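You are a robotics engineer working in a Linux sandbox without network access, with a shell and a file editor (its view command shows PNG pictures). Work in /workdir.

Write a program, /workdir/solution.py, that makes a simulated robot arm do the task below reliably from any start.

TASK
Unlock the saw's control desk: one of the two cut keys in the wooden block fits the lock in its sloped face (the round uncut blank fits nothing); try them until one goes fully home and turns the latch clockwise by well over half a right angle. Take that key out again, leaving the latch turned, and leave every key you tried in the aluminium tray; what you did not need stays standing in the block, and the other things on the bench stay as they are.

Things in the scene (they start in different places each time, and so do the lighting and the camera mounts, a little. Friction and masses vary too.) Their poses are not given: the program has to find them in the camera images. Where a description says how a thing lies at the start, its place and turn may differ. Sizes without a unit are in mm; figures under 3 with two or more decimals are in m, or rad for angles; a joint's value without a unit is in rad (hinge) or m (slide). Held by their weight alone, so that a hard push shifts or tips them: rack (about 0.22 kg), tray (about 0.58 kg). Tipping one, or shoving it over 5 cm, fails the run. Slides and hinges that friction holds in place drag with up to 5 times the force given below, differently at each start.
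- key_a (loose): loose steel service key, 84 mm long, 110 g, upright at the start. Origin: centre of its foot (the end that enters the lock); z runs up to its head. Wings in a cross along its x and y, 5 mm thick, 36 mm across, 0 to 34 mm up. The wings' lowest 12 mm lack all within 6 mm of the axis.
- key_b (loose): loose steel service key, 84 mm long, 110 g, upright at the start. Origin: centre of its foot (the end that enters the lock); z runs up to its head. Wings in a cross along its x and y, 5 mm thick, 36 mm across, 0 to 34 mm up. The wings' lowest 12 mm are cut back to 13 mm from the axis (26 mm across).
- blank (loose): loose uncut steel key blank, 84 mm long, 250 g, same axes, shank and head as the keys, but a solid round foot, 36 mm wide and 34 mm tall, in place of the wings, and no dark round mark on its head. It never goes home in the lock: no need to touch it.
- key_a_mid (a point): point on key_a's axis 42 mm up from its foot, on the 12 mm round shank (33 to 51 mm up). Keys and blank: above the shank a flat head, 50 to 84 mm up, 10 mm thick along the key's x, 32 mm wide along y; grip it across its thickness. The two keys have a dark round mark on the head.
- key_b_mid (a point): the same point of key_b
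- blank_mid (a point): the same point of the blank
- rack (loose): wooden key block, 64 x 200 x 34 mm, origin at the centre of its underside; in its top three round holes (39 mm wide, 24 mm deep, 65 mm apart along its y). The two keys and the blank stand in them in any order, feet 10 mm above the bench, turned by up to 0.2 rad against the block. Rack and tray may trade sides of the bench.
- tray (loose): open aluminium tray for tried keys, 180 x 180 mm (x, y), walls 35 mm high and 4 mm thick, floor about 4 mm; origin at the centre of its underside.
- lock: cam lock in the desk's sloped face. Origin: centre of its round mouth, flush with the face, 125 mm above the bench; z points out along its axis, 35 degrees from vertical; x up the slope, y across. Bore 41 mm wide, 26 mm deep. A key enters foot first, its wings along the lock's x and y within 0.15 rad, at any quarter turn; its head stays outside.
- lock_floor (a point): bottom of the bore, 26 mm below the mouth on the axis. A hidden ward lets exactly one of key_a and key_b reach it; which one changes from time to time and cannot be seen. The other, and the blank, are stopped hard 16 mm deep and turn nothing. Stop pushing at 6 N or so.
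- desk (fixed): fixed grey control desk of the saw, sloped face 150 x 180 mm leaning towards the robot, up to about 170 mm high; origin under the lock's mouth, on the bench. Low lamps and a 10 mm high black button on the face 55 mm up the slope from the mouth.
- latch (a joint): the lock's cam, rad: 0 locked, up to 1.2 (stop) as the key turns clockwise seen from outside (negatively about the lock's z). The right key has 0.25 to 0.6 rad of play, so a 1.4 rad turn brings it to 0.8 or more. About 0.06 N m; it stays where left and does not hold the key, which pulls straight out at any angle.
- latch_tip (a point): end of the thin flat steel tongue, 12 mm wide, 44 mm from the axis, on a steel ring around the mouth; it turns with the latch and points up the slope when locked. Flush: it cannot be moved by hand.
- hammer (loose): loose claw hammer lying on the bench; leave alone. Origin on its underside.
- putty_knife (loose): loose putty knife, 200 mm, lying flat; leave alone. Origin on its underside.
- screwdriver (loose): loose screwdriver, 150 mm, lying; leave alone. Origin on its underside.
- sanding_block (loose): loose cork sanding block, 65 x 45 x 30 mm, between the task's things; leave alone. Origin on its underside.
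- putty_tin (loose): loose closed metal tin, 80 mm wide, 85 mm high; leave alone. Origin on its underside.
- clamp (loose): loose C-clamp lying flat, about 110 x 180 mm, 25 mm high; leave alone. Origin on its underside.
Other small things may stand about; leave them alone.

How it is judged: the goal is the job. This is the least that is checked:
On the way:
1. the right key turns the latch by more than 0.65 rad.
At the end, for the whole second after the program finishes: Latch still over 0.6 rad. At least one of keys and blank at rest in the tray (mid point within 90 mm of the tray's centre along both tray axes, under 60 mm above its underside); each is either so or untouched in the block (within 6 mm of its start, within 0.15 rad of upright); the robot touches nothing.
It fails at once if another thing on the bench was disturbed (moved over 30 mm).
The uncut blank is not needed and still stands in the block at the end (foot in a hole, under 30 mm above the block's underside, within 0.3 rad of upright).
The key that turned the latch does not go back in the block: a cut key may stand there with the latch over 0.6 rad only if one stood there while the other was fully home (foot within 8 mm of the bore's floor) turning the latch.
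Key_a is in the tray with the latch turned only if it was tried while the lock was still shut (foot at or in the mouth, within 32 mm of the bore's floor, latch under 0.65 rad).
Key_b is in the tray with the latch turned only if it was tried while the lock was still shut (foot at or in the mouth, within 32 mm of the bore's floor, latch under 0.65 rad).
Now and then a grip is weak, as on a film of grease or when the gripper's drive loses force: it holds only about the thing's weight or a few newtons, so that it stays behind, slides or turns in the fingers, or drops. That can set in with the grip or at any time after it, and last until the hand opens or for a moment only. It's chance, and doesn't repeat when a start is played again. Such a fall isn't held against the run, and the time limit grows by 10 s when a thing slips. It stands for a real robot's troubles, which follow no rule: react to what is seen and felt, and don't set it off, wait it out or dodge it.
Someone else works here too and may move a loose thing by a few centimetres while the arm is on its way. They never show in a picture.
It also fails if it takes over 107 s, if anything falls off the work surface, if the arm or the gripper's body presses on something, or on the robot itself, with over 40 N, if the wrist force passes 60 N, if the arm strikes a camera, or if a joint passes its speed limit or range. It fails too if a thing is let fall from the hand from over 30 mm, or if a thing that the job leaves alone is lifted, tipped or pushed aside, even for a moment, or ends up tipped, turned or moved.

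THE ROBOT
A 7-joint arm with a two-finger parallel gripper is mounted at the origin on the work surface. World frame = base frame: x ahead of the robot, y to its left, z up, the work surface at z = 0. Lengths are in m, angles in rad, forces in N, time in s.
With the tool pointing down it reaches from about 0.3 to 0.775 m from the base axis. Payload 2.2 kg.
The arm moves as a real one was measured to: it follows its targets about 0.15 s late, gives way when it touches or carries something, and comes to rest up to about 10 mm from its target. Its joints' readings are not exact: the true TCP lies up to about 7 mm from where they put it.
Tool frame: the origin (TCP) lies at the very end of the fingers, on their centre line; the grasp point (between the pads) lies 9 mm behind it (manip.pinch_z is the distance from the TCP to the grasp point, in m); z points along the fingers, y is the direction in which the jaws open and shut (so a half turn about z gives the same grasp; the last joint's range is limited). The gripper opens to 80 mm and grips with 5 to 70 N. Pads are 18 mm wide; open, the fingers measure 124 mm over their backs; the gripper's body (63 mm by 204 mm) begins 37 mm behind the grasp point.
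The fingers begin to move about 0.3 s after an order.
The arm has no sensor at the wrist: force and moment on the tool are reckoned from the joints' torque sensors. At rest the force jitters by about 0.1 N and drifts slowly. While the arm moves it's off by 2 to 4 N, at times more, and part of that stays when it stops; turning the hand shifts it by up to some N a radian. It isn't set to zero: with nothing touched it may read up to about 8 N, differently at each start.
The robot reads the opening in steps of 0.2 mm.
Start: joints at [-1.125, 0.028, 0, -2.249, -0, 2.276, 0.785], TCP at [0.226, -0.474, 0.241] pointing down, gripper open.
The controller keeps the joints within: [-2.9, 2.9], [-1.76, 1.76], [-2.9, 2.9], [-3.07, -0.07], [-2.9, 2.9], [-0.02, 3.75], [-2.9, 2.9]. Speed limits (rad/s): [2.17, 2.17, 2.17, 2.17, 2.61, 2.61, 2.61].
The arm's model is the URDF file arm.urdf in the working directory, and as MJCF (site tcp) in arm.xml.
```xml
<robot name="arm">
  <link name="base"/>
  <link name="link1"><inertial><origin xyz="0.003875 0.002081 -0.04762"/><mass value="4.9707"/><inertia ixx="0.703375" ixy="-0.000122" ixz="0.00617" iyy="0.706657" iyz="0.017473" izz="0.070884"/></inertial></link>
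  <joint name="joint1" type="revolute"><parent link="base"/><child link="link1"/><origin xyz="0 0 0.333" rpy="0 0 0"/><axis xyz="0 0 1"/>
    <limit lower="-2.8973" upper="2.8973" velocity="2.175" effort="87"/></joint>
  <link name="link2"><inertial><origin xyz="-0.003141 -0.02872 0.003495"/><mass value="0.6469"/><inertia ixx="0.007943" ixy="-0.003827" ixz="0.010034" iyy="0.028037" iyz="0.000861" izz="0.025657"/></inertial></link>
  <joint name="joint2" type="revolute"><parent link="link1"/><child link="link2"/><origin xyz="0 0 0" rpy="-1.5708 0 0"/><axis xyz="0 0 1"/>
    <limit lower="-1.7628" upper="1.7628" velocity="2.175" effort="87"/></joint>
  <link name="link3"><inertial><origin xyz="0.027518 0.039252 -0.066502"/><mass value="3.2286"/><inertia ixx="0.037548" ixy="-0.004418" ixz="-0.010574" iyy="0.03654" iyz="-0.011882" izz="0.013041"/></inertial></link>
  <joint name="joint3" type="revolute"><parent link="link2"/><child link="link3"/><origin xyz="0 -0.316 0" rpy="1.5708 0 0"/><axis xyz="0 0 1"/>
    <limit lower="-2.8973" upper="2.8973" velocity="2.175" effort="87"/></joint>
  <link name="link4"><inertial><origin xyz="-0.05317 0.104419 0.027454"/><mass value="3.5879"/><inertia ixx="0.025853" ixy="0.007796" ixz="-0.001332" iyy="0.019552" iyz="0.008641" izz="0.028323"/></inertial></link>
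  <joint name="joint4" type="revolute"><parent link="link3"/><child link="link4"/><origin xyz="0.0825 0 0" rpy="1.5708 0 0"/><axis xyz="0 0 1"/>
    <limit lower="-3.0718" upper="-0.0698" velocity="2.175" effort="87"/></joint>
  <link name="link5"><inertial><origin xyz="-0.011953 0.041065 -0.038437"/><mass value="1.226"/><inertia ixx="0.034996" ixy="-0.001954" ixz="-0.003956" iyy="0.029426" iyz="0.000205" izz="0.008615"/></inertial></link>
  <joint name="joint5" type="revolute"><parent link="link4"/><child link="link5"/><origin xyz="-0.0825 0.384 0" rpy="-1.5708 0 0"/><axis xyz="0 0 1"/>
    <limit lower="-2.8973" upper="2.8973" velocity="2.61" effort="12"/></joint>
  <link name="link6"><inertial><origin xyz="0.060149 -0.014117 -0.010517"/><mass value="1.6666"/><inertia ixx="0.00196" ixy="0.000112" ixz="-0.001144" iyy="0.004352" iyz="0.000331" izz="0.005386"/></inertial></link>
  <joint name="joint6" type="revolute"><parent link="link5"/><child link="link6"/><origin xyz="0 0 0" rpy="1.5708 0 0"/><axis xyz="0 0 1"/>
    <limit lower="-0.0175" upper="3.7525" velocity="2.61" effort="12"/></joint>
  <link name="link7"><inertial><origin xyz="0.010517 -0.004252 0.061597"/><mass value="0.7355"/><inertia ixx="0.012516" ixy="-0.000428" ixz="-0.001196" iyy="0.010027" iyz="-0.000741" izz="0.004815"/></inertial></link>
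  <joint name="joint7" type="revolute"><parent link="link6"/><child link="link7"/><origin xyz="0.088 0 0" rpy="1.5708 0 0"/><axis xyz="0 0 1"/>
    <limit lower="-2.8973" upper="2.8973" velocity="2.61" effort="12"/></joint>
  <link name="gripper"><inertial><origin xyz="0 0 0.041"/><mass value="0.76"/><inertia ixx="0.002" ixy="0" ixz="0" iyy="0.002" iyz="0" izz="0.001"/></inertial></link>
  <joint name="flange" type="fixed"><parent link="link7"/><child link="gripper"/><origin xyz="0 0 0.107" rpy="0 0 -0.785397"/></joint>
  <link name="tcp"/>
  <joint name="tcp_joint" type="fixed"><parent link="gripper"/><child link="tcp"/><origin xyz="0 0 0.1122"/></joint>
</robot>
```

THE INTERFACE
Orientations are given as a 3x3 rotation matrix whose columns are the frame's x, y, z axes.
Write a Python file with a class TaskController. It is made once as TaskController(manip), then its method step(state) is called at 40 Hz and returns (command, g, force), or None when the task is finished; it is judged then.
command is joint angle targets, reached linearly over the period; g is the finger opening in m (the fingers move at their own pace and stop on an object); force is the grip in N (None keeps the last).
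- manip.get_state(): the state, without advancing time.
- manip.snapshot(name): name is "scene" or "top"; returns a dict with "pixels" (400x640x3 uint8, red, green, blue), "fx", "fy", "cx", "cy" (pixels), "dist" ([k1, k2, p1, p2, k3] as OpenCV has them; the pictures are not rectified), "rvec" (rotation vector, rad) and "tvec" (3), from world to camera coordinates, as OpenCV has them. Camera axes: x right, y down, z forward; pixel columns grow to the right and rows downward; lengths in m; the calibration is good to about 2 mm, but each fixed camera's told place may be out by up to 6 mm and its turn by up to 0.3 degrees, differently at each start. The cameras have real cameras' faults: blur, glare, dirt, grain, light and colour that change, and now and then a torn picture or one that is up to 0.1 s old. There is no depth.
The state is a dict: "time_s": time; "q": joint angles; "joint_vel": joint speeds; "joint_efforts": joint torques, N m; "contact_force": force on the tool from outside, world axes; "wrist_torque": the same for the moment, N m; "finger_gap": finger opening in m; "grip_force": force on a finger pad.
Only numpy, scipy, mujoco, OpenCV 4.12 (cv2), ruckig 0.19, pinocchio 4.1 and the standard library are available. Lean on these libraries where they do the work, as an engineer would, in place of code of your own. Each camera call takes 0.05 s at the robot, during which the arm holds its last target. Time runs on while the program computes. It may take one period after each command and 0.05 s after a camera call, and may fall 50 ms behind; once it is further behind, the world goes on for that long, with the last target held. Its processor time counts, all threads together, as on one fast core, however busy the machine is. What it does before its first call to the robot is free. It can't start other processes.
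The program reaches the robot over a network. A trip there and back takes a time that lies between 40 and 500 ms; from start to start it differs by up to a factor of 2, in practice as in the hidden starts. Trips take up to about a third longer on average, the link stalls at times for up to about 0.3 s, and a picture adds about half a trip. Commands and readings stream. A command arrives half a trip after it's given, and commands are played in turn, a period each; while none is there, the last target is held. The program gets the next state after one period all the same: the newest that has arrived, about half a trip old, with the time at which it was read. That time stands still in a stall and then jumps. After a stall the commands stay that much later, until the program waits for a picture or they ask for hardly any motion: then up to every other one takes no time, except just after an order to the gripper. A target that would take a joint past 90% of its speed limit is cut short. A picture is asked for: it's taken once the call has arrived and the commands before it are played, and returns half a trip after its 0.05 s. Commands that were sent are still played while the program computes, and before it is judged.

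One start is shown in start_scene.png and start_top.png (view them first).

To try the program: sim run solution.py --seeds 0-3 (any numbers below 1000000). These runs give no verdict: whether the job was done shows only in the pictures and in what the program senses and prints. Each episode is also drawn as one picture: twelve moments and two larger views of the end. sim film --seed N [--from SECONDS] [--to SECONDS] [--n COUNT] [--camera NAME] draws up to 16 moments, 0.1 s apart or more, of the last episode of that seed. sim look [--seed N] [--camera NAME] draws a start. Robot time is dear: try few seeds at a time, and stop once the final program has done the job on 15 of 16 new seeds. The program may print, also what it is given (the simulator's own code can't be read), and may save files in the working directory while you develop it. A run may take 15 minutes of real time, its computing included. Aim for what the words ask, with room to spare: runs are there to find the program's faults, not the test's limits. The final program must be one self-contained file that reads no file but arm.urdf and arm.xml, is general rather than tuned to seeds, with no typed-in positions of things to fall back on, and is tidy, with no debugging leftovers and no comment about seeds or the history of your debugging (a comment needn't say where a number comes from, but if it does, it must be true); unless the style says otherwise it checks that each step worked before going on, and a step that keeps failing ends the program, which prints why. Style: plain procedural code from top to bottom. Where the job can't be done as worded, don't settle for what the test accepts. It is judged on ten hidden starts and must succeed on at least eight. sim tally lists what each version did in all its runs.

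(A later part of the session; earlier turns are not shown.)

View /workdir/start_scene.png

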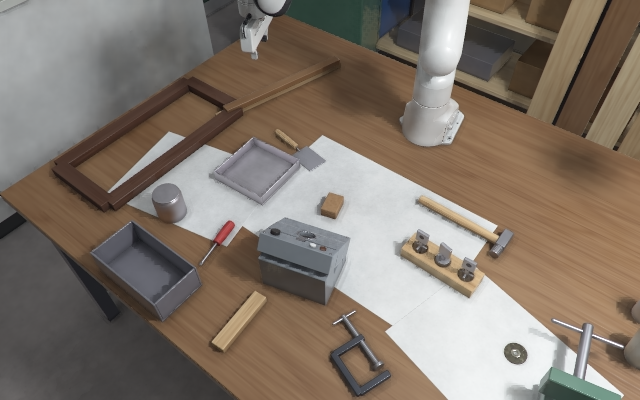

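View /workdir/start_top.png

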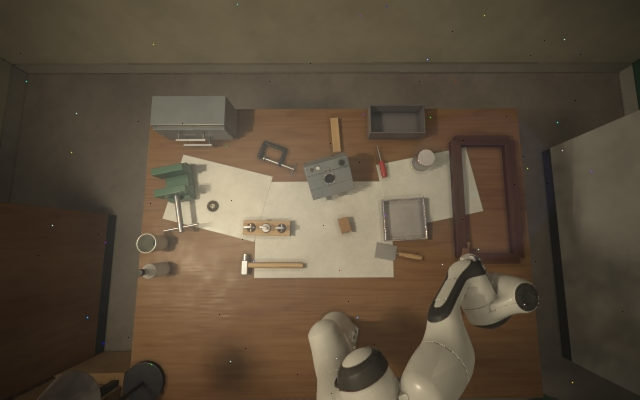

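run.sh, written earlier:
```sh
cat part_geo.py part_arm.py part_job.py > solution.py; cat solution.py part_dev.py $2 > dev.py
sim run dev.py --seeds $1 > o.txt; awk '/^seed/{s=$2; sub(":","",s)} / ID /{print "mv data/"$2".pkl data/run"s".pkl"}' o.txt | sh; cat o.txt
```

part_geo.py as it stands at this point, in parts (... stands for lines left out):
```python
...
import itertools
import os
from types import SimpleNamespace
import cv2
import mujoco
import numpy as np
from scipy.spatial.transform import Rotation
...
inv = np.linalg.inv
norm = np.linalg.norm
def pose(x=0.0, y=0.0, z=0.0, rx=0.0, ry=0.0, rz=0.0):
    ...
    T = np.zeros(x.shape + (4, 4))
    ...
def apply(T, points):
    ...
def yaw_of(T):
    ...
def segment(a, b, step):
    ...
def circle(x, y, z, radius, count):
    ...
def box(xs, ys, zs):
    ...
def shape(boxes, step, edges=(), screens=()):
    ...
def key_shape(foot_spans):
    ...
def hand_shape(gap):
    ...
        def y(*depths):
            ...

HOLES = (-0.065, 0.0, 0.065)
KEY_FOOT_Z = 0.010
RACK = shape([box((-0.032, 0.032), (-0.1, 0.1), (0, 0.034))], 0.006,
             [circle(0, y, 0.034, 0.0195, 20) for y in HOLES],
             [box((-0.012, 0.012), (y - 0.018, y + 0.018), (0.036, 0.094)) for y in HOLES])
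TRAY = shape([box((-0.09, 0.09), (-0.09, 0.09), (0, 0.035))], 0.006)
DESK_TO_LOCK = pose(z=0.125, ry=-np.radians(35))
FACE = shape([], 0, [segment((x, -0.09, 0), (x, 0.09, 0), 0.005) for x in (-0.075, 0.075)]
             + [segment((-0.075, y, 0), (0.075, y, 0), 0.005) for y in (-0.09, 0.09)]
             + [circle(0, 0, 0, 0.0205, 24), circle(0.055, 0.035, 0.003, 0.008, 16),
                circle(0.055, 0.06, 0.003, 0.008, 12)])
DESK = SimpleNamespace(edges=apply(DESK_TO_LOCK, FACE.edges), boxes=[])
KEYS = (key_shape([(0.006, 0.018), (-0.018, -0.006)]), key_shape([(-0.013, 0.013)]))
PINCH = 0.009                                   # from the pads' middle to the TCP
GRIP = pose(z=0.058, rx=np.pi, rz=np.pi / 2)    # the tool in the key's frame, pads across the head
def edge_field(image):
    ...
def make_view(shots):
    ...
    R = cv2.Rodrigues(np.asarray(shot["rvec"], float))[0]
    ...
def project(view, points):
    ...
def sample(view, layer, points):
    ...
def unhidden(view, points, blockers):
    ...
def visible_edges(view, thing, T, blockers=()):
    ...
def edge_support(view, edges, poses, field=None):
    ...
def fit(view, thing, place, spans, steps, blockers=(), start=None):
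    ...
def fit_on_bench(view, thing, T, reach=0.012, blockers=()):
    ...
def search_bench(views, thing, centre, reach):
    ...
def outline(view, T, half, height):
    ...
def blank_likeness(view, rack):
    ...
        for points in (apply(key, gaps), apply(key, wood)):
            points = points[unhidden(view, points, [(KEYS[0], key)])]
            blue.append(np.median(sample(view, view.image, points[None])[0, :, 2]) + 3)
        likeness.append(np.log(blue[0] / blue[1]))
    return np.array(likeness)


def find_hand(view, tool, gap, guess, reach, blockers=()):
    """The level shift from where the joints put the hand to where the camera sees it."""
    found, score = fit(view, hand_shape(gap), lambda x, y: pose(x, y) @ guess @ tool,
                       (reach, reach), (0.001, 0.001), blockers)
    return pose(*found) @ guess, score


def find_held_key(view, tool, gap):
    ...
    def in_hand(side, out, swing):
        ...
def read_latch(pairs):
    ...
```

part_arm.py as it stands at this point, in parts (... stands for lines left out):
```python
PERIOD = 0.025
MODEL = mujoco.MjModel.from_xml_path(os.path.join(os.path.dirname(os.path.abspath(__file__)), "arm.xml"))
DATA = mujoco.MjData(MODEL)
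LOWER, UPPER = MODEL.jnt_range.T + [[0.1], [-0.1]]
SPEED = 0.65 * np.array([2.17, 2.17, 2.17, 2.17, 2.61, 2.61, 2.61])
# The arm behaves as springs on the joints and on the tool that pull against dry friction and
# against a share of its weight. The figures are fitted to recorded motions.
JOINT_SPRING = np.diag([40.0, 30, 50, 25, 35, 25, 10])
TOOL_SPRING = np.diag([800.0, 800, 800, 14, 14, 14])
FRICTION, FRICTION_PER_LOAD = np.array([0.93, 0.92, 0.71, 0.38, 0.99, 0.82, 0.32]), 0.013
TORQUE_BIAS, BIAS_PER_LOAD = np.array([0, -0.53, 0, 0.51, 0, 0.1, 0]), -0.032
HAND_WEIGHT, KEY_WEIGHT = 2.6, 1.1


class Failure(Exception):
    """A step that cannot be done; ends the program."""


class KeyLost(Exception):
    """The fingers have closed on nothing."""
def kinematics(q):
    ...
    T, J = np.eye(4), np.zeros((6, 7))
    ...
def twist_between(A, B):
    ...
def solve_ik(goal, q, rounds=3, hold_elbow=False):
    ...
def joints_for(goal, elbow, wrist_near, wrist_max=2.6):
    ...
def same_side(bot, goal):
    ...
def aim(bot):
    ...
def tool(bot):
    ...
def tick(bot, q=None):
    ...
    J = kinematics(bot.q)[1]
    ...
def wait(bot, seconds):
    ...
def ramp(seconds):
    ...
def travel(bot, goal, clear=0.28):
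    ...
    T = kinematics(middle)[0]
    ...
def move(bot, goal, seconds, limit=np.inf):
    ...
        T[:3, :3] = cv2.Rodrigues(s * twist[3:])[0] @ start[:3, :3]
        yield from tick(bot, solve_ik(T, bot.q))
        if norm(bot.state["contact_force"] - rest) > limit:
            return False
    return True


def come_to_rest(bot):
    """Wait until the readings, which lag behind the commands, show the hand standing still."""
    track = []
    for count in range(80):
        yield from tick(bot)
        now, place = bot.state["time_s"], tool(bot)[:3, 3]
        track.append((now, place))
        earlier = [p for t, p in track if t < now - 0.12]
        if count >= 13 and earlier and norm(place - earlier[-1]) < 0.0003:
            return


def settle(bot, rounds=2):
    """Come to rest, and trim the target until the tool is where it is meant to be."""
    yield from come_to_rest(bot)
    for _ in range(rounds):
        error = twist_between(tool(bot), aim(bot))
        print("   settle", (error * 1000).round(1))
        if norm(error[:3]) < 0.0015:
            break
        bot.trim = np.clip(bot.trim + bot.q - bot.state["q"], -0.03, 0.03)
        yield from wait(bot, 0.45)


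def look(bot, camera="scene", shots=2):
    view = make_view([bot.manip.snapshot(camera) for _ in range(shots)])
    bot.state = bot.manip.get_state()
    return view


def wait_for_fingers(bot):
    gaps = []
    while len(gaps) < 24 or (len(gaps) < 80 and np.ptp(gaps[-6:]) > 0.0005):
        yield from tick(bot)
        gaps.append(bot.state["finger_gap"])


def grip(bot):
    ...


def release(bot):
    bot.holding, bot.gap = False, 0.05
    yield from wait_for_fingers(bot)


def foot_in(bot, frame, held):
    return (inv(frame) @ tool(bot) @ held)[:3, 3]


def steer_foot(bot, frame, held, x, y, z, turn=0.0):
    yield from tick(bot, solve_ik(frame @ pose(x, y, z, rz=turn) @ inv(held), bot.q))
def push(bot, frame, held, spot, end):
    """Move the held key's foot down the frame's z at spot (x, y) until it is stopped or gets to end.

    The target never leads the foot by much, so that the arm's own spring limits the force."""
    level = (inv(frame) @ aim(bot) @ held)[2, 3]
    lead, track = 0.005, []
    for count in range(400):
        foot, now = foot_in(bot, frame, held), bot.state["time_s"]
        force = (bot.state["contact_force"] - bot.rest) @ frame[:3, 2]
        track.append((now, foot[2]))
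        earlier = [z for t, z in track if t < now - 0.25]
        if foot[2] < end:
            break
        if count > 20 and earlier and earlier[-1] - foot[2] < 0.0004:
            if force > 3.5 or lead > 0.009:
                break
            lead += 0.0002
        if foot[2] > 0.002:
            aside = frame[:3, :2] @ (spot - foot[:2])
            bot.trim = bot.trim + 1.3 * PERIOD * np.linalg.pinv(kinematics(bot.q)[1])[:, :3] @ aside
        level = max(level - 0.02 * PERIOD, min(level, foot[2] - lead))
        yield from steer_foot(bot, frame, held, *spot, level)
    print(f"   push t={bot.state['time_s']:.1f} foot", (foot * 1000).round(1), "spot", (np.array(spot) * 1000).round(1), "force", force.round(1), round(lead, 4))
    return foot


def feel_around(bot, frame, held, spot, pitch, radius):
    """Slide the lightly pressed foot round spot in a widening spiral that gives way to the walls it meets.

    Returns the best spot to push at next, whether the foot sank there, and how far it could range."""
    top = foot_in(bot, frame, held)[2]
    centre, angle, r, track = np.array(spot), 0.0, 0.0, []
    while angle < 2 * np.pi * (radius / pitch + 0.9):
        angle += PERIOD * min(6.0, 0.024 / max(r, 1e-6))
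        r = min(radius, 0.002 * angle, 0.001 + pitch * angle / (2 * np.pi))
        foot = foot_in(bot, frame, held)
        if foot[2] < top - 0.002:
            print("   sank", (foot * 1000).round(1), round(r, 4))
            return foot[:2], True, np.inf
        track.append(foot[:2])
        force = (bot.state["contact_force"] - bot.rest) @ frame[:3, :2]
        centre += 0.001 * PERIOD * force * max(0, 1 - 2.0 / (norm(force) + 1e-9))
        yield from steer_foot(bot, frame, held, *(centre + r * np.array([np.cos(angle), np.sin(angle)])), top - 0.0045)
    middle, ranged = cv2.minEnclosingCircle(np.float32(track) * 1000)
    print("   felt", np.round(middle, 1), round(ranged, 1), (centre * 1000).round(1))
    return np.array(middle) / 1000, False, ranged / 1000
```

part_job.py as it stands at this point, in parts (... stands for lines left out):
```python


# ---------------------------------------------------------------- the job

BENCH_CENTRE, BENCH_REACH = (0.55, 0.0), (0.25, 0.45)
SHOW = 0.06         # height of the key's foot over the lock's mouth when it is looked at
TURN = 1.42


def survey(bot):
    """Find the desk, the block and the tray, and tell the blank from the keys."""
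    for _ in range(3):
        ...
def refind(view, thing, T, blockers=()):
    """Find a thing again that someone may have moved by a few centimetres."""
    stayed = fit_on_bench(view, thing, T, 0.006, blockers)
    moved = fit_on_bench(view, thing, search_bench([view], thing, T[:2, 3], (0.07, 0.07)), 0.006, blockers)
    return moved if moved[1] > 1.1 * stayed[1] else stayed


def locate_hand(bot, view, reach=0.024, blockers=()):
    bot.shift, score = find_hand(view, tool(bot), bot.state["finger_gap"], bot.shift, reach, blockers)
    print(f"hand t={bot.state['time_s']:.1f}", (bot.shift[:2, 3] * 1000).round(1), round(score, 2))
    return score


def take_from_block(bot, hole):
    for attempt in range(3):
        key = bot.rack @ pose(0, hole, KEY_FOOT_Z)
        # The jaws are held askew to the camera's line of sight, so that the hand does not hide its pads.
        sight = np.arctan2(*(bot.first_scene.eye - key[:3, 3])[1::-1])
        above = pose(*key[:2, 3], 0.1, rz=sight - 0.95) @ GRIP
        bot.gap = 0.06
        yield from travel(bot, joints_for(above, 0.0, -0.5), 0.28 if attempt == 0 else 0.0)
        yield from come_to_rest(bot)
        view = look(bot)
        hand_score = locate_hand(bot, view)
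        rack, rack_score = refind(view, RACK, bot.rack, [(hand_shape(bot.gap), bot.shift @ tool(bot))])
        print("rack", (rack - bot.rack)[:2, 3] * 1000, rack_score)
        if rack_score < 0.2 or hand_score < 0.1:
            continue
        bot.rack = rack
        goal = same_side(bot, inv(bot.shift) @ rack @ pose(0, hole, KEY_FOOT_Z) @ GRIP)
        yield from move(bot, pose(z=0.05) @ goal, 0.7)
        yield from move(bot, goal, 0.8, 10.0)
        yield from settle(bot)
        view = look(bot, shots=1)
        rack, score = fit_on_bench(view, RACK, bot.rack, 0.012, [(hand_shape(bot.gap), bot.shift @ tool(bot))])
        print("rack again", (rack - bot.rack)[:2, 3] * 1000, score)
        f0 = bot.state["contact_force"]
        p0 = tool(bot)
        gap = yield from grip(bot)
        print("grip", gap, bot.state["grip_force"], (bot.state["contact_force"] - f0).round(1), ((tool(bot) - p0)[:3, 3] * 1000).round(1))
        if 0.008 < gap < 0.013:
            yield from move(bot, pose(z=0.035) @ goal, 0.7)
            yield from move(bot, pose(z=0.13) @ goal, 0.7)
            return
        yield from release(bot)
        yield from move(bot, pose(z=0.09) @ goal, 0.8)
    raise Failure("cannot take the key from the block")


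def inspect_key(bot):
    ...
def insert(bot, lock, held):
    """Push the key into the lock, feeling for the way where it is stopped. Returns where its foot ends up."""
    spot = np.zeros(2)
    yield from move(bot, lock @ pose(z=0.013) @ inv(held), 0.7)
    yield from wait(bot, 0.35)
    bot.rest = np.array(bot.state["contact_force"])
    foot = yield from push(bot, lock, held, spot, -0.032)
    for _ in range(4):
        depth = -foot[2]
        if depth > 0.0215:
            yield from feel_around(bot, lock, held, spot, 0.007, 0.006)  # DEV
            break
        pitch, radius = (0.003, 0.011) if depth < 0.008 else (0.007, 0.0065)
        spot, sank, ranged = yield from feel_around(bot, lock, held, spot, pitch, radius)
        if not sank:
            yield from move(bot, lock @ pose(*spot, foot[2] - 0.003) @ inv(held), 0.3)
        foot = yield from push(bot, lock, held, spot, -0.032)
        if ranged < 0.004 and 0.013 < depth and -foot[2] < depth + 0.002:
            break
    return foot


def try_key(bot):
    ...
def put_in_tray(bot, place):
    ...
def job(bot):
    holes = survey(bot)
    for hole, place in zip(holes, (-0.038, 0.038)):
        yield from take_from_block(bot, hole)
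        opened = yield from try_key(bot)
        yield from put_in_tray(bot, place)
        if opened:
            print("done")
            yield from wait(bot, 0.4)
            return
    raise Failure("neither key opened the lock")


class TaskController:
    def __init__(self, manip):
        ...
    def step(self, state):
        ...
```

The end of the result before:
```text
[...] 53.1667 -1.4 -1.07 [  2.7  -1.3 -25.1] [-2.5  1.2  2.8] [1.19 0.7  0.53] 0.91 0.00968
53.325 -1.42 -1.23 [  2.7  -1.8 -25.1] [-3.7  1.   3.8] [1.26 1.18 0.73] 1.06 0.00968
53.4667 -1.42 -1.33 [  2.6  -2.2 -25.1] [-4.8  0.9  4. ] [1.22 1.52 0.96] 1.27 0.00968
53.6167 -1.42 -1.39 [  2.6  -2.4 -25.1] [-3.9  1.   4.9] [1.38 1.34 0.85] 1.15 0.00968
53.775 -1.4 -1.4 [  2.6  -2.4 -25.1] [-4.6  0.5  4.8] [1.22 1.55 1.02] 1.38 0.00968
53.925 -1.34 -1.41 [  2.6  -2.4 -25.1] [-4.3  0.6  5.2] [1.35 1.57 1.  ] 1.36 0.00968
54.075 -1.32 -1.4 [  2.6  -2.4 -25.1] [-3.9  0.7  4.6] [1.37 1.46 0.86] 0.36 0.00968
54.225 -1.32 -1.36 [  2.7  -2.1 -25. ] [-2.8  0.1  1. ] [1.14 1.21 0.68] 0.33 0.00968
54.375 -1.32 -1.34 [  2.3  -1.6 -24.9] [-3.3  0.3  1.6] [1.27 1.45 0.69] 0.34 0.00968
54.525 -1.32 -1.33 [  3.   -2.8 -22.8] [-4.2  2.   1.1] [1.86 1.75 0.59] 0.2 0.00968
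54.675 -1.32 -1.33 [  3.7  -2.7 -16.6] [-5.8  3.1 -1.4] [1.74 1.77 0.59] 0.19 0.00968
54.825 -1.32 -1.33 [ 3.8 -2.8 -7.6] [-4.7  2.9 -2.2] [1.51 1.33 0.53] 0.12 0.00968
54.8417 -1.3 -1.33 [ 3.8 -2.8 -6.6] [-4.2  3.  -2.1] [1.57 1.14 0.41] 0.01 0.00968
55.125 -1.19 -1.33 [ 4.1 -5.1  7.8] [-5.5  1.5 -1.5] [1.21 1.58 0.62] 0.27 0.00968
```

```bash
cd /workdir; python - <<'E'
s=open('part_geo.py').read()
a=s.index('def find_hand')
s=s[:a]+'''def fit_shift(view, thing, place, reach, blockers=()):
    """The two shifts of place(a, b) at the centroid of the best match, which is steadier than its peak."""
    edges = visible_edges(view, thing, place(0, 0), blockers)
    ticks = np.arange(-reach, reach + 1e-6, 0.001)
    grid = np.array(list(itertools.product(ticks, ticks)))
    scores = edge_support(view, edges, place(*grid.T)).mean(1)
    weights = np.maximum(scores - 0.8 * scores.max(), 1e-9) * (norm(grid - grid[scores.argmax()], axis=1) < 0.0055)
    return weights @ grid / weights.sum(), scores.max()


def find_held_key(view, tool, gap):
    """The key's pose in the hand. Between flat pads it can only slide and swing in their plane."""
    def in_hand(side, out, swing=0.0):
        return pose(side, 0, out - PINCH, ry=swing) @ pose(z=PINCH) @ inv(GRIP)

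    hand = [(hand_shape(gap), tool)]
    straight = [fit_shift(view, key, lambda *p: tool @ in_hand(*p), 0.012, hand) for key in KEYS]
    kind = np.argmax([score for _, score in straight])
    slide, score = straight[kind]
    swung, swung_score = fit(view, KEYS[kind], lambda *p: tool @ in_hand(*p), (0.012, 0.024, 0.8),
                             (0.003, 0.003, 0.08), hand)
    print("held key", kind, np.round(slide * 1000, 1), [round(float(r[1]), 2) for r in straight], swung, round(swung_score, 2))
    if swung_score > 1.15 * score and (abs(swung[2]) > 0.14 or abs(swung[1]) > 0.01):
        return in_hand(*swung), swung_score
    return in_hand(*slide), score


def find_standing_key(view, T, reach, blockers=()):
    found, score = fit(view, KEYS[1], lambda x, y, a: T @ pose(x, y, rz=a), (reach, reach, 0.3),
                       (0.002, 0.002, 0.15), blockers)
    return T @ pose(found[0], found[1], rz=found[2]), score


def read_latch(pairs):
    """The latch's angle from (locked view, present view, lock pose) per camera; 0 if the tongue seems unmoved."""
    angles = np.arange(0.3, 1.23, 0.025)
    strips = [apply(pose(rz=-angles), np.array([[r, y + dy, 0] for r in np.linspace(0.03, 0.042, 7)
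                                                for dy in (-0.002, 0, 0.002)])) for y in (0, -0.011, 0.011)]
    change = 0
    for locked, present, lock in pairs:
        contrast = []
        for view in (locked, present):
            tongue, left, right = (np.log(np.maximum(sample(view, view.image, apply(lock, s)), 0) + 10).mean(1)
                                   for s in strips)
            contrast.append(tongue - (left + right) / 2)
        change = change + norm(contrast[1] - contrast[0], axis=1)
    print("latch", angles[change.argmax()].round(2), change.max().round(2))
    return angles[change.argmax()] if change.max() > 0.3 else 0.0
'''
open('part_geo.py','w').write(s)

s=open('part_arm.py').read()
a=s.index('def come_to_rest'); b=s.index('def settle')
s=s[:a]+'''def has_stalled(bot, track, value, span, tolerance):
    """Add a reading to the track, and tell whether it has stayed within tolerance for the last span seconds."""
    now = bot.state["time_s"]
    track.append((now, value))
    earlier = [v for t, v in track if t < now - span]
    return bool(earlier) and norm(value - earlier[-1]) < tolerance


def come_to_rest(bot):
    """Wait until the readings, which lag behind the commands, show the hand standing still."""
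    track = []
    for count in range(80):
        yield from tick(bot)
        if has_stalled(bot, track, tool(bot)[:3, 3], 0.12, 0.0003) and count >= 13:
            return


'''+s[b:]
a=s.index('def wait_for_fingers'); b=s.index('def foot_in')
s=s[:a]+'''def work_fingers(bot, gap):
    """Order an opening and wait until the fingers have moved and stopped."""
    before, track = bot.state["finger_gap"], []
    bot.holding, bot.gap = False, gap
    for _ in range(90):
        yield from tick(bot)
        now = bot.state["finger_gap"]
        stalled = has_stalled(bot, track, now, 0.15, 0.0005)
        if abs(now - gap) < 0.002 or (stalled and abs(now - before) > 0.003):
            break
    return now


def grip(bot, widest=0.013):
    """Close the fingers. True if they firmly hold something no wider than widest; else they open again."""
    opening = bot.gap
    gap = yield from work_fingers(bot, 0.0)
    print("grip", gap, bot.state["grip_force"])
    bot.holding = 0.008 < gap < widest and bot.state["grip_force"] > GRIP_FORCE / 2
    if not bot.holding:
        yield from work_fingers(bot, opening)
    return bot.holding


'''+s[b:]
s=s.replace("HAND_WEIGHT, KEY_WEIGHT = 2.6, 1.1\n","HAND_WEIGHT, KEY_WEIGHT = 2.6, 1.1\nGRIP_FORCE, OPEN = 70.0, 0.06\n")
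s=s.replace('''        foot, now = foot_in(bot, frame, held), bot.state["time_s"]
''','''        foot = foot_in(bot, frame, held)
''').replace('''        track.append((now, foot[2]))
        earlier = [z for t, z in track if t < now - 0.25]
''','').replace("if count > 20 and earlier and earlier[-1] - foot[2] < 0.0004:","if has_stalled(bot, track, foot[2], 0.2, 0.0003) and count > 20:")
s=s.replace("lead, track = 0.005, []","lead, track = 0.004, []").replace("if force > 3.5 or","if force > 3.0 or").replace("top - 0.0045","top - 0.004")
s=s.replace('''        print("   settle", (error * 1000).round(1))
''','').replace('''        error = twist_between(tool(bot), aim(bot))
        if norm(error[:3]) < 0.0015:''','''        if norm((tool(bot) - aim(bot))[:3, 3]) < 0.0015:''')
s+='''

def turn_key(bot, lock, held, foot):
    """Turn clockwise: briskly while the latch's stop is out of reach, then on with little lead until it is met.

    The aim follows the foot, so that the bore guides the key. Returns the angle turned and the foot's place."""
    centre, track = foot[:2].copy(), []
    brisk = 1.4 * ramp(1.7)
    for count in range(len(brisk) + 110):
        now = inv(lock) @ tool(bot) @ held
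        turned = -yaw_of(now)
        if count < len(brisk):
            angle = brisk[count]
        else:
            angle = max(angle, min(angle + 0.4 * PERIOD, turned + 0.06))
            if turned > 1.6 or (has_stalled(bot, track, turned, 0.25, 0.005) and len(track) > 20):
                break
        centre += 1.5 * PERIOD * (now[:2, 3] - centre)
        yield from steer_foot(bot, lock, held, *centre, foot[2] - 0.0025, -angle)
    print("turned", turned, count, (now[:3, 3] * 1000).round(1), bot.state["joint_efforts"][6], bot.state["finger_gap"])
    return turned, now[:3, 3]
'''
open('part_arm.py','w').write(s)
E
cat > part_job.py <<'E'


# ---------------------------------------------------------------- the job
# Poses of things are kept as the scene camera sees them; bot.shift takes the arm's poses there.

BENCH_CENTRE, BENCH_REACH = (0.55, 0.0), (0.25, 0.45)
TRAY_SPOTS = (pose(-0.038, -0.038, 0.004), pose(0.038, 0.038, 0.004))
SHOW = 0.06             # height of the key's foot over the lock's mouth when it is looked at
HOME = 0.0205           # a foot deeper than this has passed the ward
KEY_SEEN = 0.13         # least edge support for a key


def survey(bot):
    """Find the desk, the block and the tray. Returns the holes of the two cut keys."""
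    for _ in range(3):
        scene, top = look(bot, "scene", 3), look(bot, "top", 2)
        desk, desk_score = fit_on_bench(scene, DESK, search_bench([scene, top], DESK, BENCH_CENTRE, BENCH_REACH))
        rack, rack_score = fit_on_bench(scene, RACK, search_bench([scene, top], RACK, BENCH_CENTRE, BENCH_REACH))
        tray, tray_score = fit_on_bench(top, TRAY, search_bench([top, scene], TRAY, BENCH_CENTRE, BENCH_REACH))
        likeness = blank_likeness(scene, rack) + blank_likeness(top, fit_on_bench(top, RACK, rack, 0.018)[0])
        order = np.argsort(likeness)
        print("survey", desk_score, rack_score, tray_score, likeness)
        if min(desk_score, rack_score) > 0.25 and tray_score > 0.18 and likeness[order[2]] > likeness[order[1]] + 0.25:
            break
    else:
        raise Failure("cannot make out the desk, the tray and the block with its blank")
    bot.top_shift = pose(*(desk - fit_on_bench(top, DESK, desk, 0.018)[0])[:2, 3])
    bot.lock, bot.rack, bot.tray = desk @ DESK_TO_LOCK, rack, bot.top_shift @ tray
    bot.tray_outline = outline(scene, bot.tray, 0.11, 0.025)
    bot.first_views = scene, top
    return [HOLES[i] for i in order[:2]]


def refind(view, thing, T, blockers=()):
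    """Find a thing again that someone may have moved by a few centimetres."""
    stayed = fit_on_bench(view, thing, T, 0.006, blockers)
    moved = fit_on_bench(view, thing, search_bench([view], thing, T[:2, 3], (0.07, 0.07)), 0.006, blockers)
    return moved if moved[1] > 1.1 * stayed[1] else stayed


def seen_hand(bot):
    return hand_shape(bot.state["finger_gap"]), bot.shift @ tool(bot)


def look_at_hand(bot, reach):
    """Stand still, take a picture, and correct bot.shift by where the hand shows in it."""
    for _ in range(3):
        yield from come_to_rest(bot)
        view = look(bot)
        hand, T = seen_hand(bot)
        key = [(KEYS[0], T @ inv(GRIP))] if bot.holding else []
        shift, score = fit_shift(view, hand, lambda x, y: pose(x, y) @ T, reach, key)
        print(f"hand t={bot.state['time_s']:.1f}", ((shift + bot.shift[:2, 3]) * 1000).round(1), round(score, 2))
        if score > 0.15:
            bot.shift = pose(*shift) @ bot.shift
            return view
    print("The hand cannot be made out; keeping its last correction.")
    return view


def look_at_held_key(bot):
    for _ in range(3):
        view = yield from look_at_hand(bot, 0.008)
        held, score = find_held_key(view, bot.shift @ tool(bot), bot.state["finger_gap"])
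        if score > KEY_SEEN:
            return view, held
    print("The key cannot be made out; taking it to sit as it was gripped.")
    return view, inv(GRIP)


def has_slipped(bot, held, before):
    change = twist_between(before, held)
    print("slip?", change.round(4), bot.state["grip_force"])
    return norm(change[:3]) > 0.009 or norm(change[3:]) > 0.14 or bot.state["grip_force"] < GRIP_FORCE / 2


def hover(bot, T, height):
    """Go above T with the jaws askew to the camera's line of sight, so that the hand does not hide its pads."""
    sight = np.arctan2(*(bot.first_views[0].eye - T[:3, 3])[1::-1])
    goal = inv(bot.shift) @ pose(*T[:2, 3], T[2, 3] + height, rz=sight - 0.95) @ GRIP
    far = norm((goal - aim(bot))[:2, 3]) > 0.1
    yield from travel(bot, joints_for(goal, 0.0, -0.5), 0.28 if far else 0.0)


def reach_around(bot, key):
    """Bring the open fingers from above to either side of the head of a standing key."""
    goal = same_side(bot, inv(bot.shift) @ key @ GRIP)
    yield from move(bot, goal @ pose(z=-0.045), 0.7)
    if not (yield from move(bot, goal, 0.9, 10.0)):
        return False
    yield from settle(bot)
    return True


def lift(bot):
    start = aim(bot)
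    yield from move(bot, start @ pose(z=-0.035), 0.7)
    yield from move(bot, start @ pose(z=-0.125), 0.7)


def take_from_block(bot, hole):
    """Returns False if the hole is seen to be empty."""
    for _ in range(4):
        yield from hover(bot, bot.rack @ pose(0, hole, KEY_FOOT_Z), 0.09)
        view = yield from look_at_hand(bot, 0.024)
        rack, score = refind(view, RACK, bot.rack, [seen_hand(bot)])
        print("rack", (rack - bot.rack)[:2, 3] * 1000, score, [round(float(find_standing_key(view, rack @ pose(0, h, KEY_FOOT_Z), 0.002, [(BARE_RACK, rack), seen_hand(bot)])[1]), 2) for h in HOLES], hole)
        if score < 0.2:
            continue
        bot.rack, key = rack, rack @ pose(0, hole, KEY_FOOT_Z)
        if (yield from reach_around(bot, key)):
            rack, new_score = fit_on_bench(look(bot, shots=1), RACK, rack, 0.012, [seen_hand(bot)])
            print("rack again", (rack - bot.rack)[:2, 3] * 1000, new_score)
            if new_score > 0.5 * score and norm((rack - bot.rack)[:2, 3]) < 0.004 and (yield from grip(bot)):
                yield from lift(bot)
                return True
        yield from move(bot, aim(bot) @ pose(z=-0.06), 0.6)
    raise Failure("cannot take the key from the block")


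def insert(bot, lock, held):
    """Push the key into the lock, feeling for the way where it is stopped.

    Returns where its foot ends up, and whether that is against the ward."""
    yield from move(bot, lock @ pose(z=0.011) @ inv(held), 0.7)
    yield from wait(bot, 0.35)
    bot.rest = np.array(bot.state["contact_force"])
    spot = np.zeros(2)
    foot = yield from push(bot, lock, held, spot, -0.032)
    for _ in range(4):
        depth = -foot[2]
        if depth > HOME:
            break
        pitch, radius = (0.003, 0.011) if depth < 0.008 else (0.007, 0.0065)
        spot, sank, ranged = yield from feel_around(bot, lock, held, spot, pitch, radius)
        if not sank:
            yield from move(bot, lock @ pose(*spot, foot[2] - 0.003) @ inv(held), 0.3)
        foot = yield from push(bot, lock, held, spot, -0.032)
        # With its wings inside the bore the key has little room; resting on the rim it has much.
        if ranged < 0.0045 and 0.013 < depth and -foot[2] < depth + 0.002:
            return foot, True
    return foot, False


def try_key(bot):
    """Try the held key. Returns "opened", "wrong", "slipped" or "unsure"."""
    # Straight ahead the wrist would be near a singularity, so the elbow swings out.
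    elbow = 1.2 if yaw_of(bot.lock) < np.arctan2(bot.lock[1, 3], bot.lock[0, 3]) else -1.2
    square = bot.lock @ pose(rz=np.pi / 2)      # jaws across the slope: the camera sees the key between them
    at_mouth = joints_for(inv(bot.shift) @ square @ GRIP, elbow, -0.8, 0.3)
    show = solve_ik(kinematics(at_mouth)[0] @ pose(z=-SHOW), at_mouth, 10)
    yield from travel(bot, show, 0.28 if np.abs(show - bot.q).max() > 0.3 else 0.0)
    view, held = yield from look_at_held_key(bot)
    if has_slipped(bot, held, inv(GRIP)):
        return "slipped"
    bot.locked_views = bot.locked_views or (view, look(bot, "top", 1))

    lock = inv(bot.shift) @ square
    if (aim(bot) @ held)[:3, 0] @ lock[:3, 0] < 0:
        lock = lock @ pose(rz=np.pi)
    keyway = lock @ pose(rz=-bot.latch)
    foot, on_ward = yield from insert(bot, keyway, held)
    turned = 0.0
    if -foot[2] > HOME:
        turned, foot = yield from turn_key(bot, keyway, held, foot)
        yield from move(bot, keyway @ pose(*foot, rz=0.1 - turned) @ inv(held), 0.3)
    bot.seat = aim(bot)
    yield from move(bot, pose(*(keyway[:3, 2] * (0.008 - foot[2]))) @ aim(bot), 1.0)
    yield from move(bot, lock @ pose(z=SHOW) @ inv(held), 0.7)
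    view, held_after = yield from look_at_held_key(bot)
    slipped = has_slipped(bot, held_after, held)
    if on_ward and not slipped:
        return "wrong"
    bot.latch = read_latch(zip(bot.locked_views, (view, look(bot, "top", 1)), (bot.lock, inv(bot.top_shift) @ bot.lock)))
    if bot.latch > 0.72 or (bot.latch == 0 and turned > 1.35 and not slipped):
        return "opened"
    return "slipped" if slipped else "unsure"


def set_down(bot, spot):
    """Stand the held key on its spot in the tray, and return where it is then seen to stand, or None."""
    yield from hover(bot, bot.tray @ spot, 0.11)
    view, held = yield from look_at_held_key(bot)
    tray, score = refind(view, bot.tray_outline, bot.tray, [seen_hand(bot)])
    print("tray", (tray - bot.tray)[:2, 3] * 1000, score)
    bot.tray = tray
    place = pose(*(inv(bot.shift) @ tray @ spot)[:3, 3], rz=yaw_of(aim(bot) @ held))
    yield from move(bot, place @ pose(z=0.04) @ inv(held), 0.7)
    yield from move(bot, place @ pose(z=0.008) @ inv(held), 0.9)
    yield from wait(bot, 0.35)
    bot.rest = np.array(bot.state["contact_force"])
    foot = yield from push(bot, place, held, np.zeros(2), -0.02)
    yield from move(bot, place @ pose(*foot) @ inv(held), 0.1)
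    yield from work_fingers(bot, OPEN)
    yield from move(bot, place @ pose(z=0.1) @ GRIP, 0.8)
    yield from wait(bot, 0.3)
    key, score = find_standing_key(look(bot), bot.shift @ place, 0.01, [(TRAY_WALLS, tray), seen_hand(bot)])
    print("stands", (key - bot.shift @ place)[:2, 3] * 1000, score)
    return key if score > KEY_SEEN else None


def job(bot):
    holes = survey(bot)
    for hole, spot in zip(holes, TRAY_SPOTS):
        yield from take_from_block(bot, hole)
        result = yield from try_key(bot)
        print("RESULT", result)
        yield from set_down(bot, spot)
        if result == "opened":
            print("done")
            return
    raise Failure("neither key opened the lock")


class TaskController:
    def __init__(self, manip):
        state = manip.get_state()
        self.bot = SimpleNamespace(manip=manip, state=state, q=np.array(state["q"]), drag=np.zeros(7),
                                   trim=np.zeros(7), gap=OPEN, holding=False, shift=np.eye(4),
                                   latch=0.0, locked_views=None)
        self.steps = job(self.bot)

    def step(self, state):
        self.bot.state = state
        try:
            return next(self.steps), self.bot.gap, GRIP_FORCE
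        except StopIteration:
            return None
        except (Failure, KeyLost) as failure:
            print("Stopped:", repr(failure))
            return None
E
python - <<'E'
s=open('/workdir/part_geo.py').read()
s=s.replace("DESK_TO_LOCK = pose","""BARE_RACK = SimpleNamespace(boxes=RACK.boxes[:1])
TRAY_WALLS = SimpleNamespace(boxes=[box(*sides[::order], (0, 0.035)) for order in (1, -1)
                                    for sides in ([(-0.09, 0.09), (0.086, 0.09)], [(-0.09, 0.09), (-0.09, -0.086)])])
DESK_TO_LOCK = pose""")
open('/workdir/part_geo.py','w').write(s)
E
sh run.sh 8-15 | grep -v -e survey -e drawn -e ' ID '
```

```text
seed 8: ran (37.98 s, 1.63 s of it while the program computed)
  peaks (forces smoothed over 0.04 s; joint_speed as a share of its limit): {'wrist_N': 13.26, 'joint_speed': 0.65}; upsets: ['tray was moved 16 mm at 29.5 s']
  printed:
    hand t=4.8 [ 4.4 -1. ] 0.28
    rack [-0.335  0.411] 0.39339578 [0.18, 0.17, 0.23] -0.065
    rack again [-0.452 -0.707] 0.38309386
    grip 0.00968 69.8995578289032
    hand t=13.9 [3.9 1.3] 0.34
    held key 0 [-0.6 -2.2] [0.26, 0.22] [-0.001 -0.002  0.03 ] 0.27
    slip? [-0.001  0.    -0.002  0.     0.     0.   ] 69.90188241004944
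       push t=19.3 foot [  0.2  -0.4 -24. ] spot [0. 0.] force 8.4 0.004
    turned 1.6000986707966964 157 [ -3.9   0.5 -24. ] 0.7452182897040824 0.00968
    hand t=27.1 [3.7 1.8] 0.36
    held key 0 [ 0.2 -2.5] [0.24, 0.2] [-0.001 -0.003  0.03 ] 0.24
    slip? [ 0.001  0.    -0.     0.     0.     0.   ] 69.90188241004944
    latch 1.23 0.86
    RESULT opened
    hand t=30.6 [5.2 5.3] 0.23
    held key 0 [ 0.9 -1.2] [0.21, 0.19] [-0.001 -0.001  0.04 ] 0.22
    tray [ 9.032 12.122] 0.28036934
       push t=33.9 foot [0.8 1.9 2.5] spot [0. 0.] force 3.2 0.0042
    stands [-1.53  -0.687] 0.29665992
    done
seed 9: ran (37.54 s, 1.64 s of it while the program computed)
  peaks (forces smoothed over 0.04 s; joint_speed as a share of its limit): {'wrist_N': 10.73, 'joint_speed': 0.65}; upsets: ['tray was moved 22 mm at 28.7 s']
  printed:
    hand t=4.9 [-4.1  3.1] 0.28
    rack [0. 0.] 0.4024193 [0.12, 0.18, 0.24] 0.065
    rack again [ 0.749 -0.028] 0.36508992
    grip 0.00968 69.27246451377869
    hand t=13.7 [-1.7  8.3] 0.31
    held key 0 [-3.1 -3. ] [0.28, 0.24] [-0.001 -0.002 -0.07 ] 0.28
    slip? [-0.003  0.    -0.003  0.     0.     0.   ] 69.27331209182739
       push t=18.9 foot [  0.6   0.  -24.6] spot [0. 0.] force 5.1 0.004
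    turned 1.6000245630404082 140 [ -3.1   3.  -24.5] 0.61289244369609 0.00968
    hand t=26.1 [-2.2  7.9] 0.29
    held key 0 [-3.1 -2.5] [0.29, 0.26] [-0.001 -0.002 -0.06 ] 0.3
    slip? [-0.     0.     0.001  0.     0.     0.   ] 69.2739987373352
    latch 1.23 0.43
    RESULT opened
    hand t=29.8 [-0.5 13.4] 0.32
    held key 1 [-3.6  0.1] [0.13, 0.13] [-0.003  0.002 -0.02 ] 0.14
    tray [-19.761 -10.268] 0.3443534
       push t=33.5 foot [-0.1 -0.3 -0.4] spot [0. 0.] force 3.1 0.0046
    stands [1.138 2.95 ] 0.13888974
    done
seed 10: ran (37.28 s, 1.49 s of it while the program computed)
  peaks (forces smoothed over 0.04 s; joint_speed as a share of its limit): {'wrist_N': 6.97, 'joint_speed': 0.65}
  printed:
    hand t=4.4 [0.6 5.6] 0.33
    rack [0. 0.] 0.38596287 [0.15, 0.18, 0.19] -0.065
    rack again [0. 0.] 0.37385514
    grip 0.00968 69.63168740272522
    hand t=13.5 [-0.2  6.4] 0.36
    held key 1 [ 2.5 -0.9] [0.2, 0.24] [ 0.006 -0.    -0.07 ] 0.26
    slip? [ 0.003  0.    -0.001  0.     0.     0.   ] 69.62815761566162
       push t=18.6 foot [  0.2   0.4 -25.8] spot [0. 0.] force 7.8 0.004
    turned 1.6020937517172265 159 [  4.5  -3.2 -26. ] 1.297099852614658 0.00968
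    hand t=26.2 [-0.1  6.7] 0.35
    held key 1 [ 2.8 -1.2] [0.2, 0.23] [ 0.006 -0.001 -0.06 ] 0.25
    slip? [ 0.  0. -0.  0.  0.  0.] 69.62838292121887
    latch 1.05 0.5
    RESULT opened
    hand t=30.0 [ 2.6 12.8] 0.35
    held key 1 [-0.3 -0.3] [0.13, 0.14] [ 0.003  0.001 -0.06 ] 0.14
    tray [0.037 0.373] 0.44687167
       push t=33.3 foot [-0.5  0.3  1.2] spot [0. 0.] force 3.7 0.004
    stands [0.265 1.497] 0.13658394
    done
seed 11: ran (38.31 s, 1.55 s of it while the program computed)
  peaks (forces smoothed over 0.04 s; joint_speed as a share of its limit): {'wrist_N': 5.73, 'joint_speed': 0.65}
  printed:
    hand t=4.7 [-6.4 -4.5] 0.28
    rack [-0.374  0.024] 0.40021154 [0.19, 0.07, 0.18] 0.065
    rack again [0. 0.] 0.36896527
    grip 0.00968 69.88642573356628
    hand t=14.0 [-4.9 -1.9] 0.35
    held key 0 [ 2.6 -0.3] [0.23, 0.18] [ 0.004  0.    -0.02 ] 0.23
    slip? [ 0.003  0.    -0.     0.     0.     0.   ] 69.88895416259766
       push t=19.2 foot [  0.4   0.1 -25.6] spot [0. 0.] force 4.4 0.004
    turned 1.6033107687790824 147 [  1.6  -3.9 -25.9] 0.5322697356821091 0.00968
    hand t=26.4 [-5.2 -1.8] 0.35
    held key 0 [3.4 0.8] [0.21, 0.16] [ 0.005  0.001 -0.02 ] 0.21
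    slip? [0.001 0.    0.001 0.    0.    0.   ] 69.8887825012207
    latch 1.2 0.88
    RESULT opened
    hand t=30.5 [-2.3  1.8] 0.3
    held key 0 [-1.8  0.8] [0.17, 0.17] [-0.003  0.001  0.04 ] 0.19
    tray [0. 0.] 0.44476452
       push t=34.2 foot [0.  0.1 0.2] spot [0. 0.] force 3.4 0.0066
    stands [-0.672  2.028] 0.19163302
    done
seed 12: ran (71.88 s, 2.33 s of it while the program computed)
  peaks (forces smoothed over 0.04 s; joint_speed as a share of its limit): {'wrist_N': 17.97, 'joint_speed': 0.84}
  printed:
    hand t=5.1 [3.2 1.1] 0.27
    rack [0. 0.] 0.47173494 [0.13, 0.16, 0.11] 0.0
    rack again [0.025 0.75 ] 0.44939667
    grip 0.00968 69.67266082763672
    hand t=13.7 [2.8 2.9] 0.32
    held key 0 [ 2.4 -1.1] [0.22, 0.18] [ 0.003 -0.001  0.   ] 0.22
    slip? [ 0.002  0.    -0.001  0.     0.     0.   ] 69.6744954586029
       push t=19.0 foot [  0.    0.4 -15.9] spot [0. 0.] force 6.7 0.004
       felt [1.3 0.9] 3.8 [1.3 0.5]
       push t=22.5 foot [  1.3  -1.  -16. ] spot [1.3 0.9] force 4.7 0.004
    hand t=25.7 [2.4 3. ] 0.32
    held key 0 [ 2.2 -0.9] [0.2, 0.16] [-0.004 -0.001  0.12 ] 0.2
    slip? [-0.  0.  0.  0.  0.  0.] 69.67487096786499
    RESULT wrong
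    hand t=28.6 [2.9 7.5] 0.26
    held key 1 [-0.9 -0.1] [0.21, 0.22] [-0.001  0.     0.01 ] 0.22
    tray [0. 0.] 0.553144
       push t=32.2 foot [-0.1 -0.5  0.4] spot [0. 0.] force 4.0 0.004
    stands [0.364 1.73 ] 0.14556475
    hand t=37.6 [2.5 1.8] 0.32
    rack [1.899 0.686] 0.48214158 [0.16, 0.03, 0.11] -0.065
    rack again [-0.365  0.385] 0.4701932
    grip 0.00968 69.65985417366028
    hand t=45.9 [2.1 2.8] 0.32
    held key 1 [ 4.3 -0.1] [0.17, 0.2] [0.004 0.    0.03 ] 0.21
    slip? [ 0.004  0.    -0.     0.     0.     0.   ] 70.00008702278137
       push t=51.7 foot [  0.    0.7 -25.1] spot [0. 0.] force 8.2 0.004
    turned 1.6020329948319358 171 [  0.5  -0.9 -25.4] 0.20184715822400545 0.00968
    hand t=60.0 [1.5 3. ] 0.32
    held key 1 [ 4.6 -0.2] [0.15, 0.18] [-0.003  0.     0.15 ] 0.19
    slip? [ 0.  0. -0.  0.  0.  0.] 69.99974370002747
    latch 1.18 0.28
    RESULT opened
    hand t=64.2 [0.5 6.4] 0.23
    held key 1 [3.1 0.7] [0.14, 0.16] [-0.008  0.026 -0.74 ] 0.16
    tray [0. 0.] 0.5161479
       push t=67.6 foot [-0.3 -0.3  0.9] spot [0. 0.] force 3.7 0.0042
    stands [1.841 1.387] 0.2093638
    done
seed 13: ran (75.03 s, 2.73 s of it while the program computed)
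  peaks (forces smoothed over 0.04 s; joint_speed as a share of its limit): {'wrist_N': 11.33, 'joint_speed': 0.65}; upsets: ['tray was moved 32 mm at 27.2 s']
  printed:
    hand t=5.0 [-4.2  1.7] 0.32
    rack [ 0.374 -0.03 ] 0.5013661 [0.14, 0.18, 0.14] 0.0
    rack again [ 0.748 -0.056] 0.45695868
    grip 0.00968 69.89769101142883
    hand t=14.1 [-4.3  3.1] 0.33
    held key 0 [ 2.7 -2.3] [0.22, 0.19] [ 0.006 -0.003 -0.07 ] 0.24
    slip? [ 0.003  0.    -0.002  0.     0.     0.   ] 69.89941835403442
       push t=18.5 foot [  0.4  -0.1 -15.3] spot [0. 0.] force 6.4 0.004
       felt [ 0.6 -1.1] 3.5 [ 0.1 -0.1]
       push t=22.1 foot [  0.3  -2.8 -15.2] spot [ 0.6 -1.1] force 4.4 0.004
    hand t=25.0 [-4.4  3. ] 0.32
    held key 0 [ 3.9 -2.1] [0.23, 0.2] [ 0.006 -0.002 -0.04 ] 0.25
    slip? [0.001 0.    0.    0.    0.    0.   ] 69.89899635314941
    RESULT wrong
    hand t=28.8 [-2.9  6.7] 0.34
    held key 0 [0.8 1.3] [0.13, 0.12] [ 0.002  0.001 -0.03 ] 0.12
    hand t=29.9 [-3.   6.6] 0.34
    held key 0 [0.7 1.2] [0.13, 0.12] [ 0.002  0.001 -0.04 ] 0.12
    hand t=31.0 [-3.   6.6] 0.34
    held key 0 [0.8 1.1] [0.13, 0.12] [ 0.002  0.001 -0.04 ] 0.12
    The key cannot be made out; taking it to sit as it was gripped.
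    tray [  7.39  -30.793] 0.39538565
       push t=34.6 foot [-0.2 -0.4 -0.3] spot [0. 0.] force 3.3 0.0046
    stands [1.313 0.634] 0.13961715
    hand t=40.3 [-4.6  2.3] 0.32
    rack [ 2.992 -0.225] 0.5002574 [0.22, 0.03, 0.16] -0.065
    rack again [0.03  0.374] 0.5166237
    grip 0.00968 69.94880318641663
    hand t=49.5 [-4.2  2.9] 0.33
    held key 1 [ 4.3 -0.6] [0.19, 0.23] [-0.001 -0.     0.1  ] 0.22
    slip? [ 0.004  0.    -0.001  0.     0.     0.   ] 69.94948267936707
       push t=54.9 foot [  0.4  -0.  -26.1] spot [0. 0.] force 5.4 0.004
    turned 1.6017747712687227 161 [  2.8  -3.9 -26.4] 0.7549184209067781 0.00968
    hand t=62.7 [-4.6  3. ] 0.33
    held key 1 [ 4.1 -1.2] [0.19, 0.22] [ 0.008 -0.001 -0.08 ] 0.25
    slip? [-0.     0.    -0.001  0.     0.     0.   ] 69.94970798492432
    latch 1.05 0.49
    RESULT opened
    hand t=67.0 [-3.4  6.5] 0.31
    held key 1 [-0.1  1.1] [0.1, 0.13] [-0.002 -0.001  0.05 ] 0.15
    tray [0. 0.] 0.3620481
       push t=70.7 foot [ 0.1 -0.  -0.5] spot [0. 0.] force 4.0 0.004
    stands [0.612 2.222] 0.19438526
    done
seed 14: ran (39.08 s, 1.55 s of it while the program computed)
  peaks (forces smoothed over 0.04 s; joint_speed as a share of its limit): {'wrist_N': 6.57, 'joint_speed': 0.63}
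  printed:
    hand t=5.1 [ 2.9 12.9] 0.3
    rack [0. 0.] 0.37596712 [0.0, 0.07, 0.12] 0.065
    rack again [-0.455 -0.272] 0.34816238
    grip 0.00968 69.7095537185669
    hand t=14.4 [0.3 8.5] 0.3
    held key 0 [ 1.3 -1.7] [0.25, 0.21] [ 0.003 -0.002 -0.03 ] 0.25
    slip? [ 0.001  0.    -0.002  0.     0.     0.   ] 69.70857381820679
       push t=19.9 foot [  0.1  -0.3 -25. ] spot [0. 0.] force 6.5 0.004
    turned 1.6022244414848692 152 [ -3.    3.4 -24.9] 0.5340670720052751 0.00968
    hand t=27.5 [0.2 8.7] 0.32
    held key 0 [ 0.7 -1.5] [0.24, 0.21] [ 0.    -0.002  0.   ] 0.24
    slip? [-0.001  0.     0.     0.     0.     0.   ] 69.70955729484558
    latch 1.23 0.47
    RESULT opened
    hand t=31.3 [-2.6  6.7] 0.33
    held key 0 [1.8 0.3] [0.23, 0.21] [ 0.004  0.002 -0.06 ] 0.22
    tray [0. 0.] 0.47662795
       push t=34.8 foot [ 0.4 -0.3  0.3] spot [0. 0.] force 4.2 0.004
    stands [ 0.377 -0.819] 0.15859929
    done
seed 15: ran (38.36 s, 1.52 s of it while the program computed)
  peaks (forces smoothed over 0.04 s; joint_speed as a share of its limit): {'wrist_N': 6.62, 'joint_speed': 0.65}
  printed:
    hand t=4.6 [-8.8  6.4] 0.27
    rack [-0.053 -0.371] 0.42910737 [0.1, 0.16, 0.14] 0.0
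    rack again [-0.743  0.104] 0.36112085
    grip 0.00968 69.03777837753296
    hand t=13.7 [-3.   5.3] 0.3
    held key 0 [ 1.7 -1.6] [0.21, 0.17] [ 0.002 -0.002 -0.01 ] 0.22
    slip? [ 0.002  0.    -0.002  0.     0.     0.   ] 69.03721690177917
       push t=19.2 foot [  0.3   0.2 -25.9] spot [0. 0.] force 7.8 0.004
    turned 1.6015157835285951 145 [ -0.3  -3.  -26.1] 0.8534495985453422 0.00968
    hand t=26.6 [-2.7  5.4] 0.31
    held key 0 [ 2.4 -1.6] [0.22, 0.18] [ 0.002 -0.002  0.   ] 0.23
    slip? [0.001 0.    0.    0.    0.    0.   ] 69.03725266456604
    latch 1.1 0.58
    RESULT opened
    hand t=30.9 [ 0.3 12.8] 0.33
    held key 1 [ 0.1 -0.9] [0.14, 0.15] [-0.001  0.     0.05 ] 0.17
    tray [0. 0.] 0.520177
       push t=34.2 foot [-0.3 -0.2  1.1] spot [0. 0.] force 3.8 0.004
    stands [1.175 2.423] 0.17855592
    done
8 run
```

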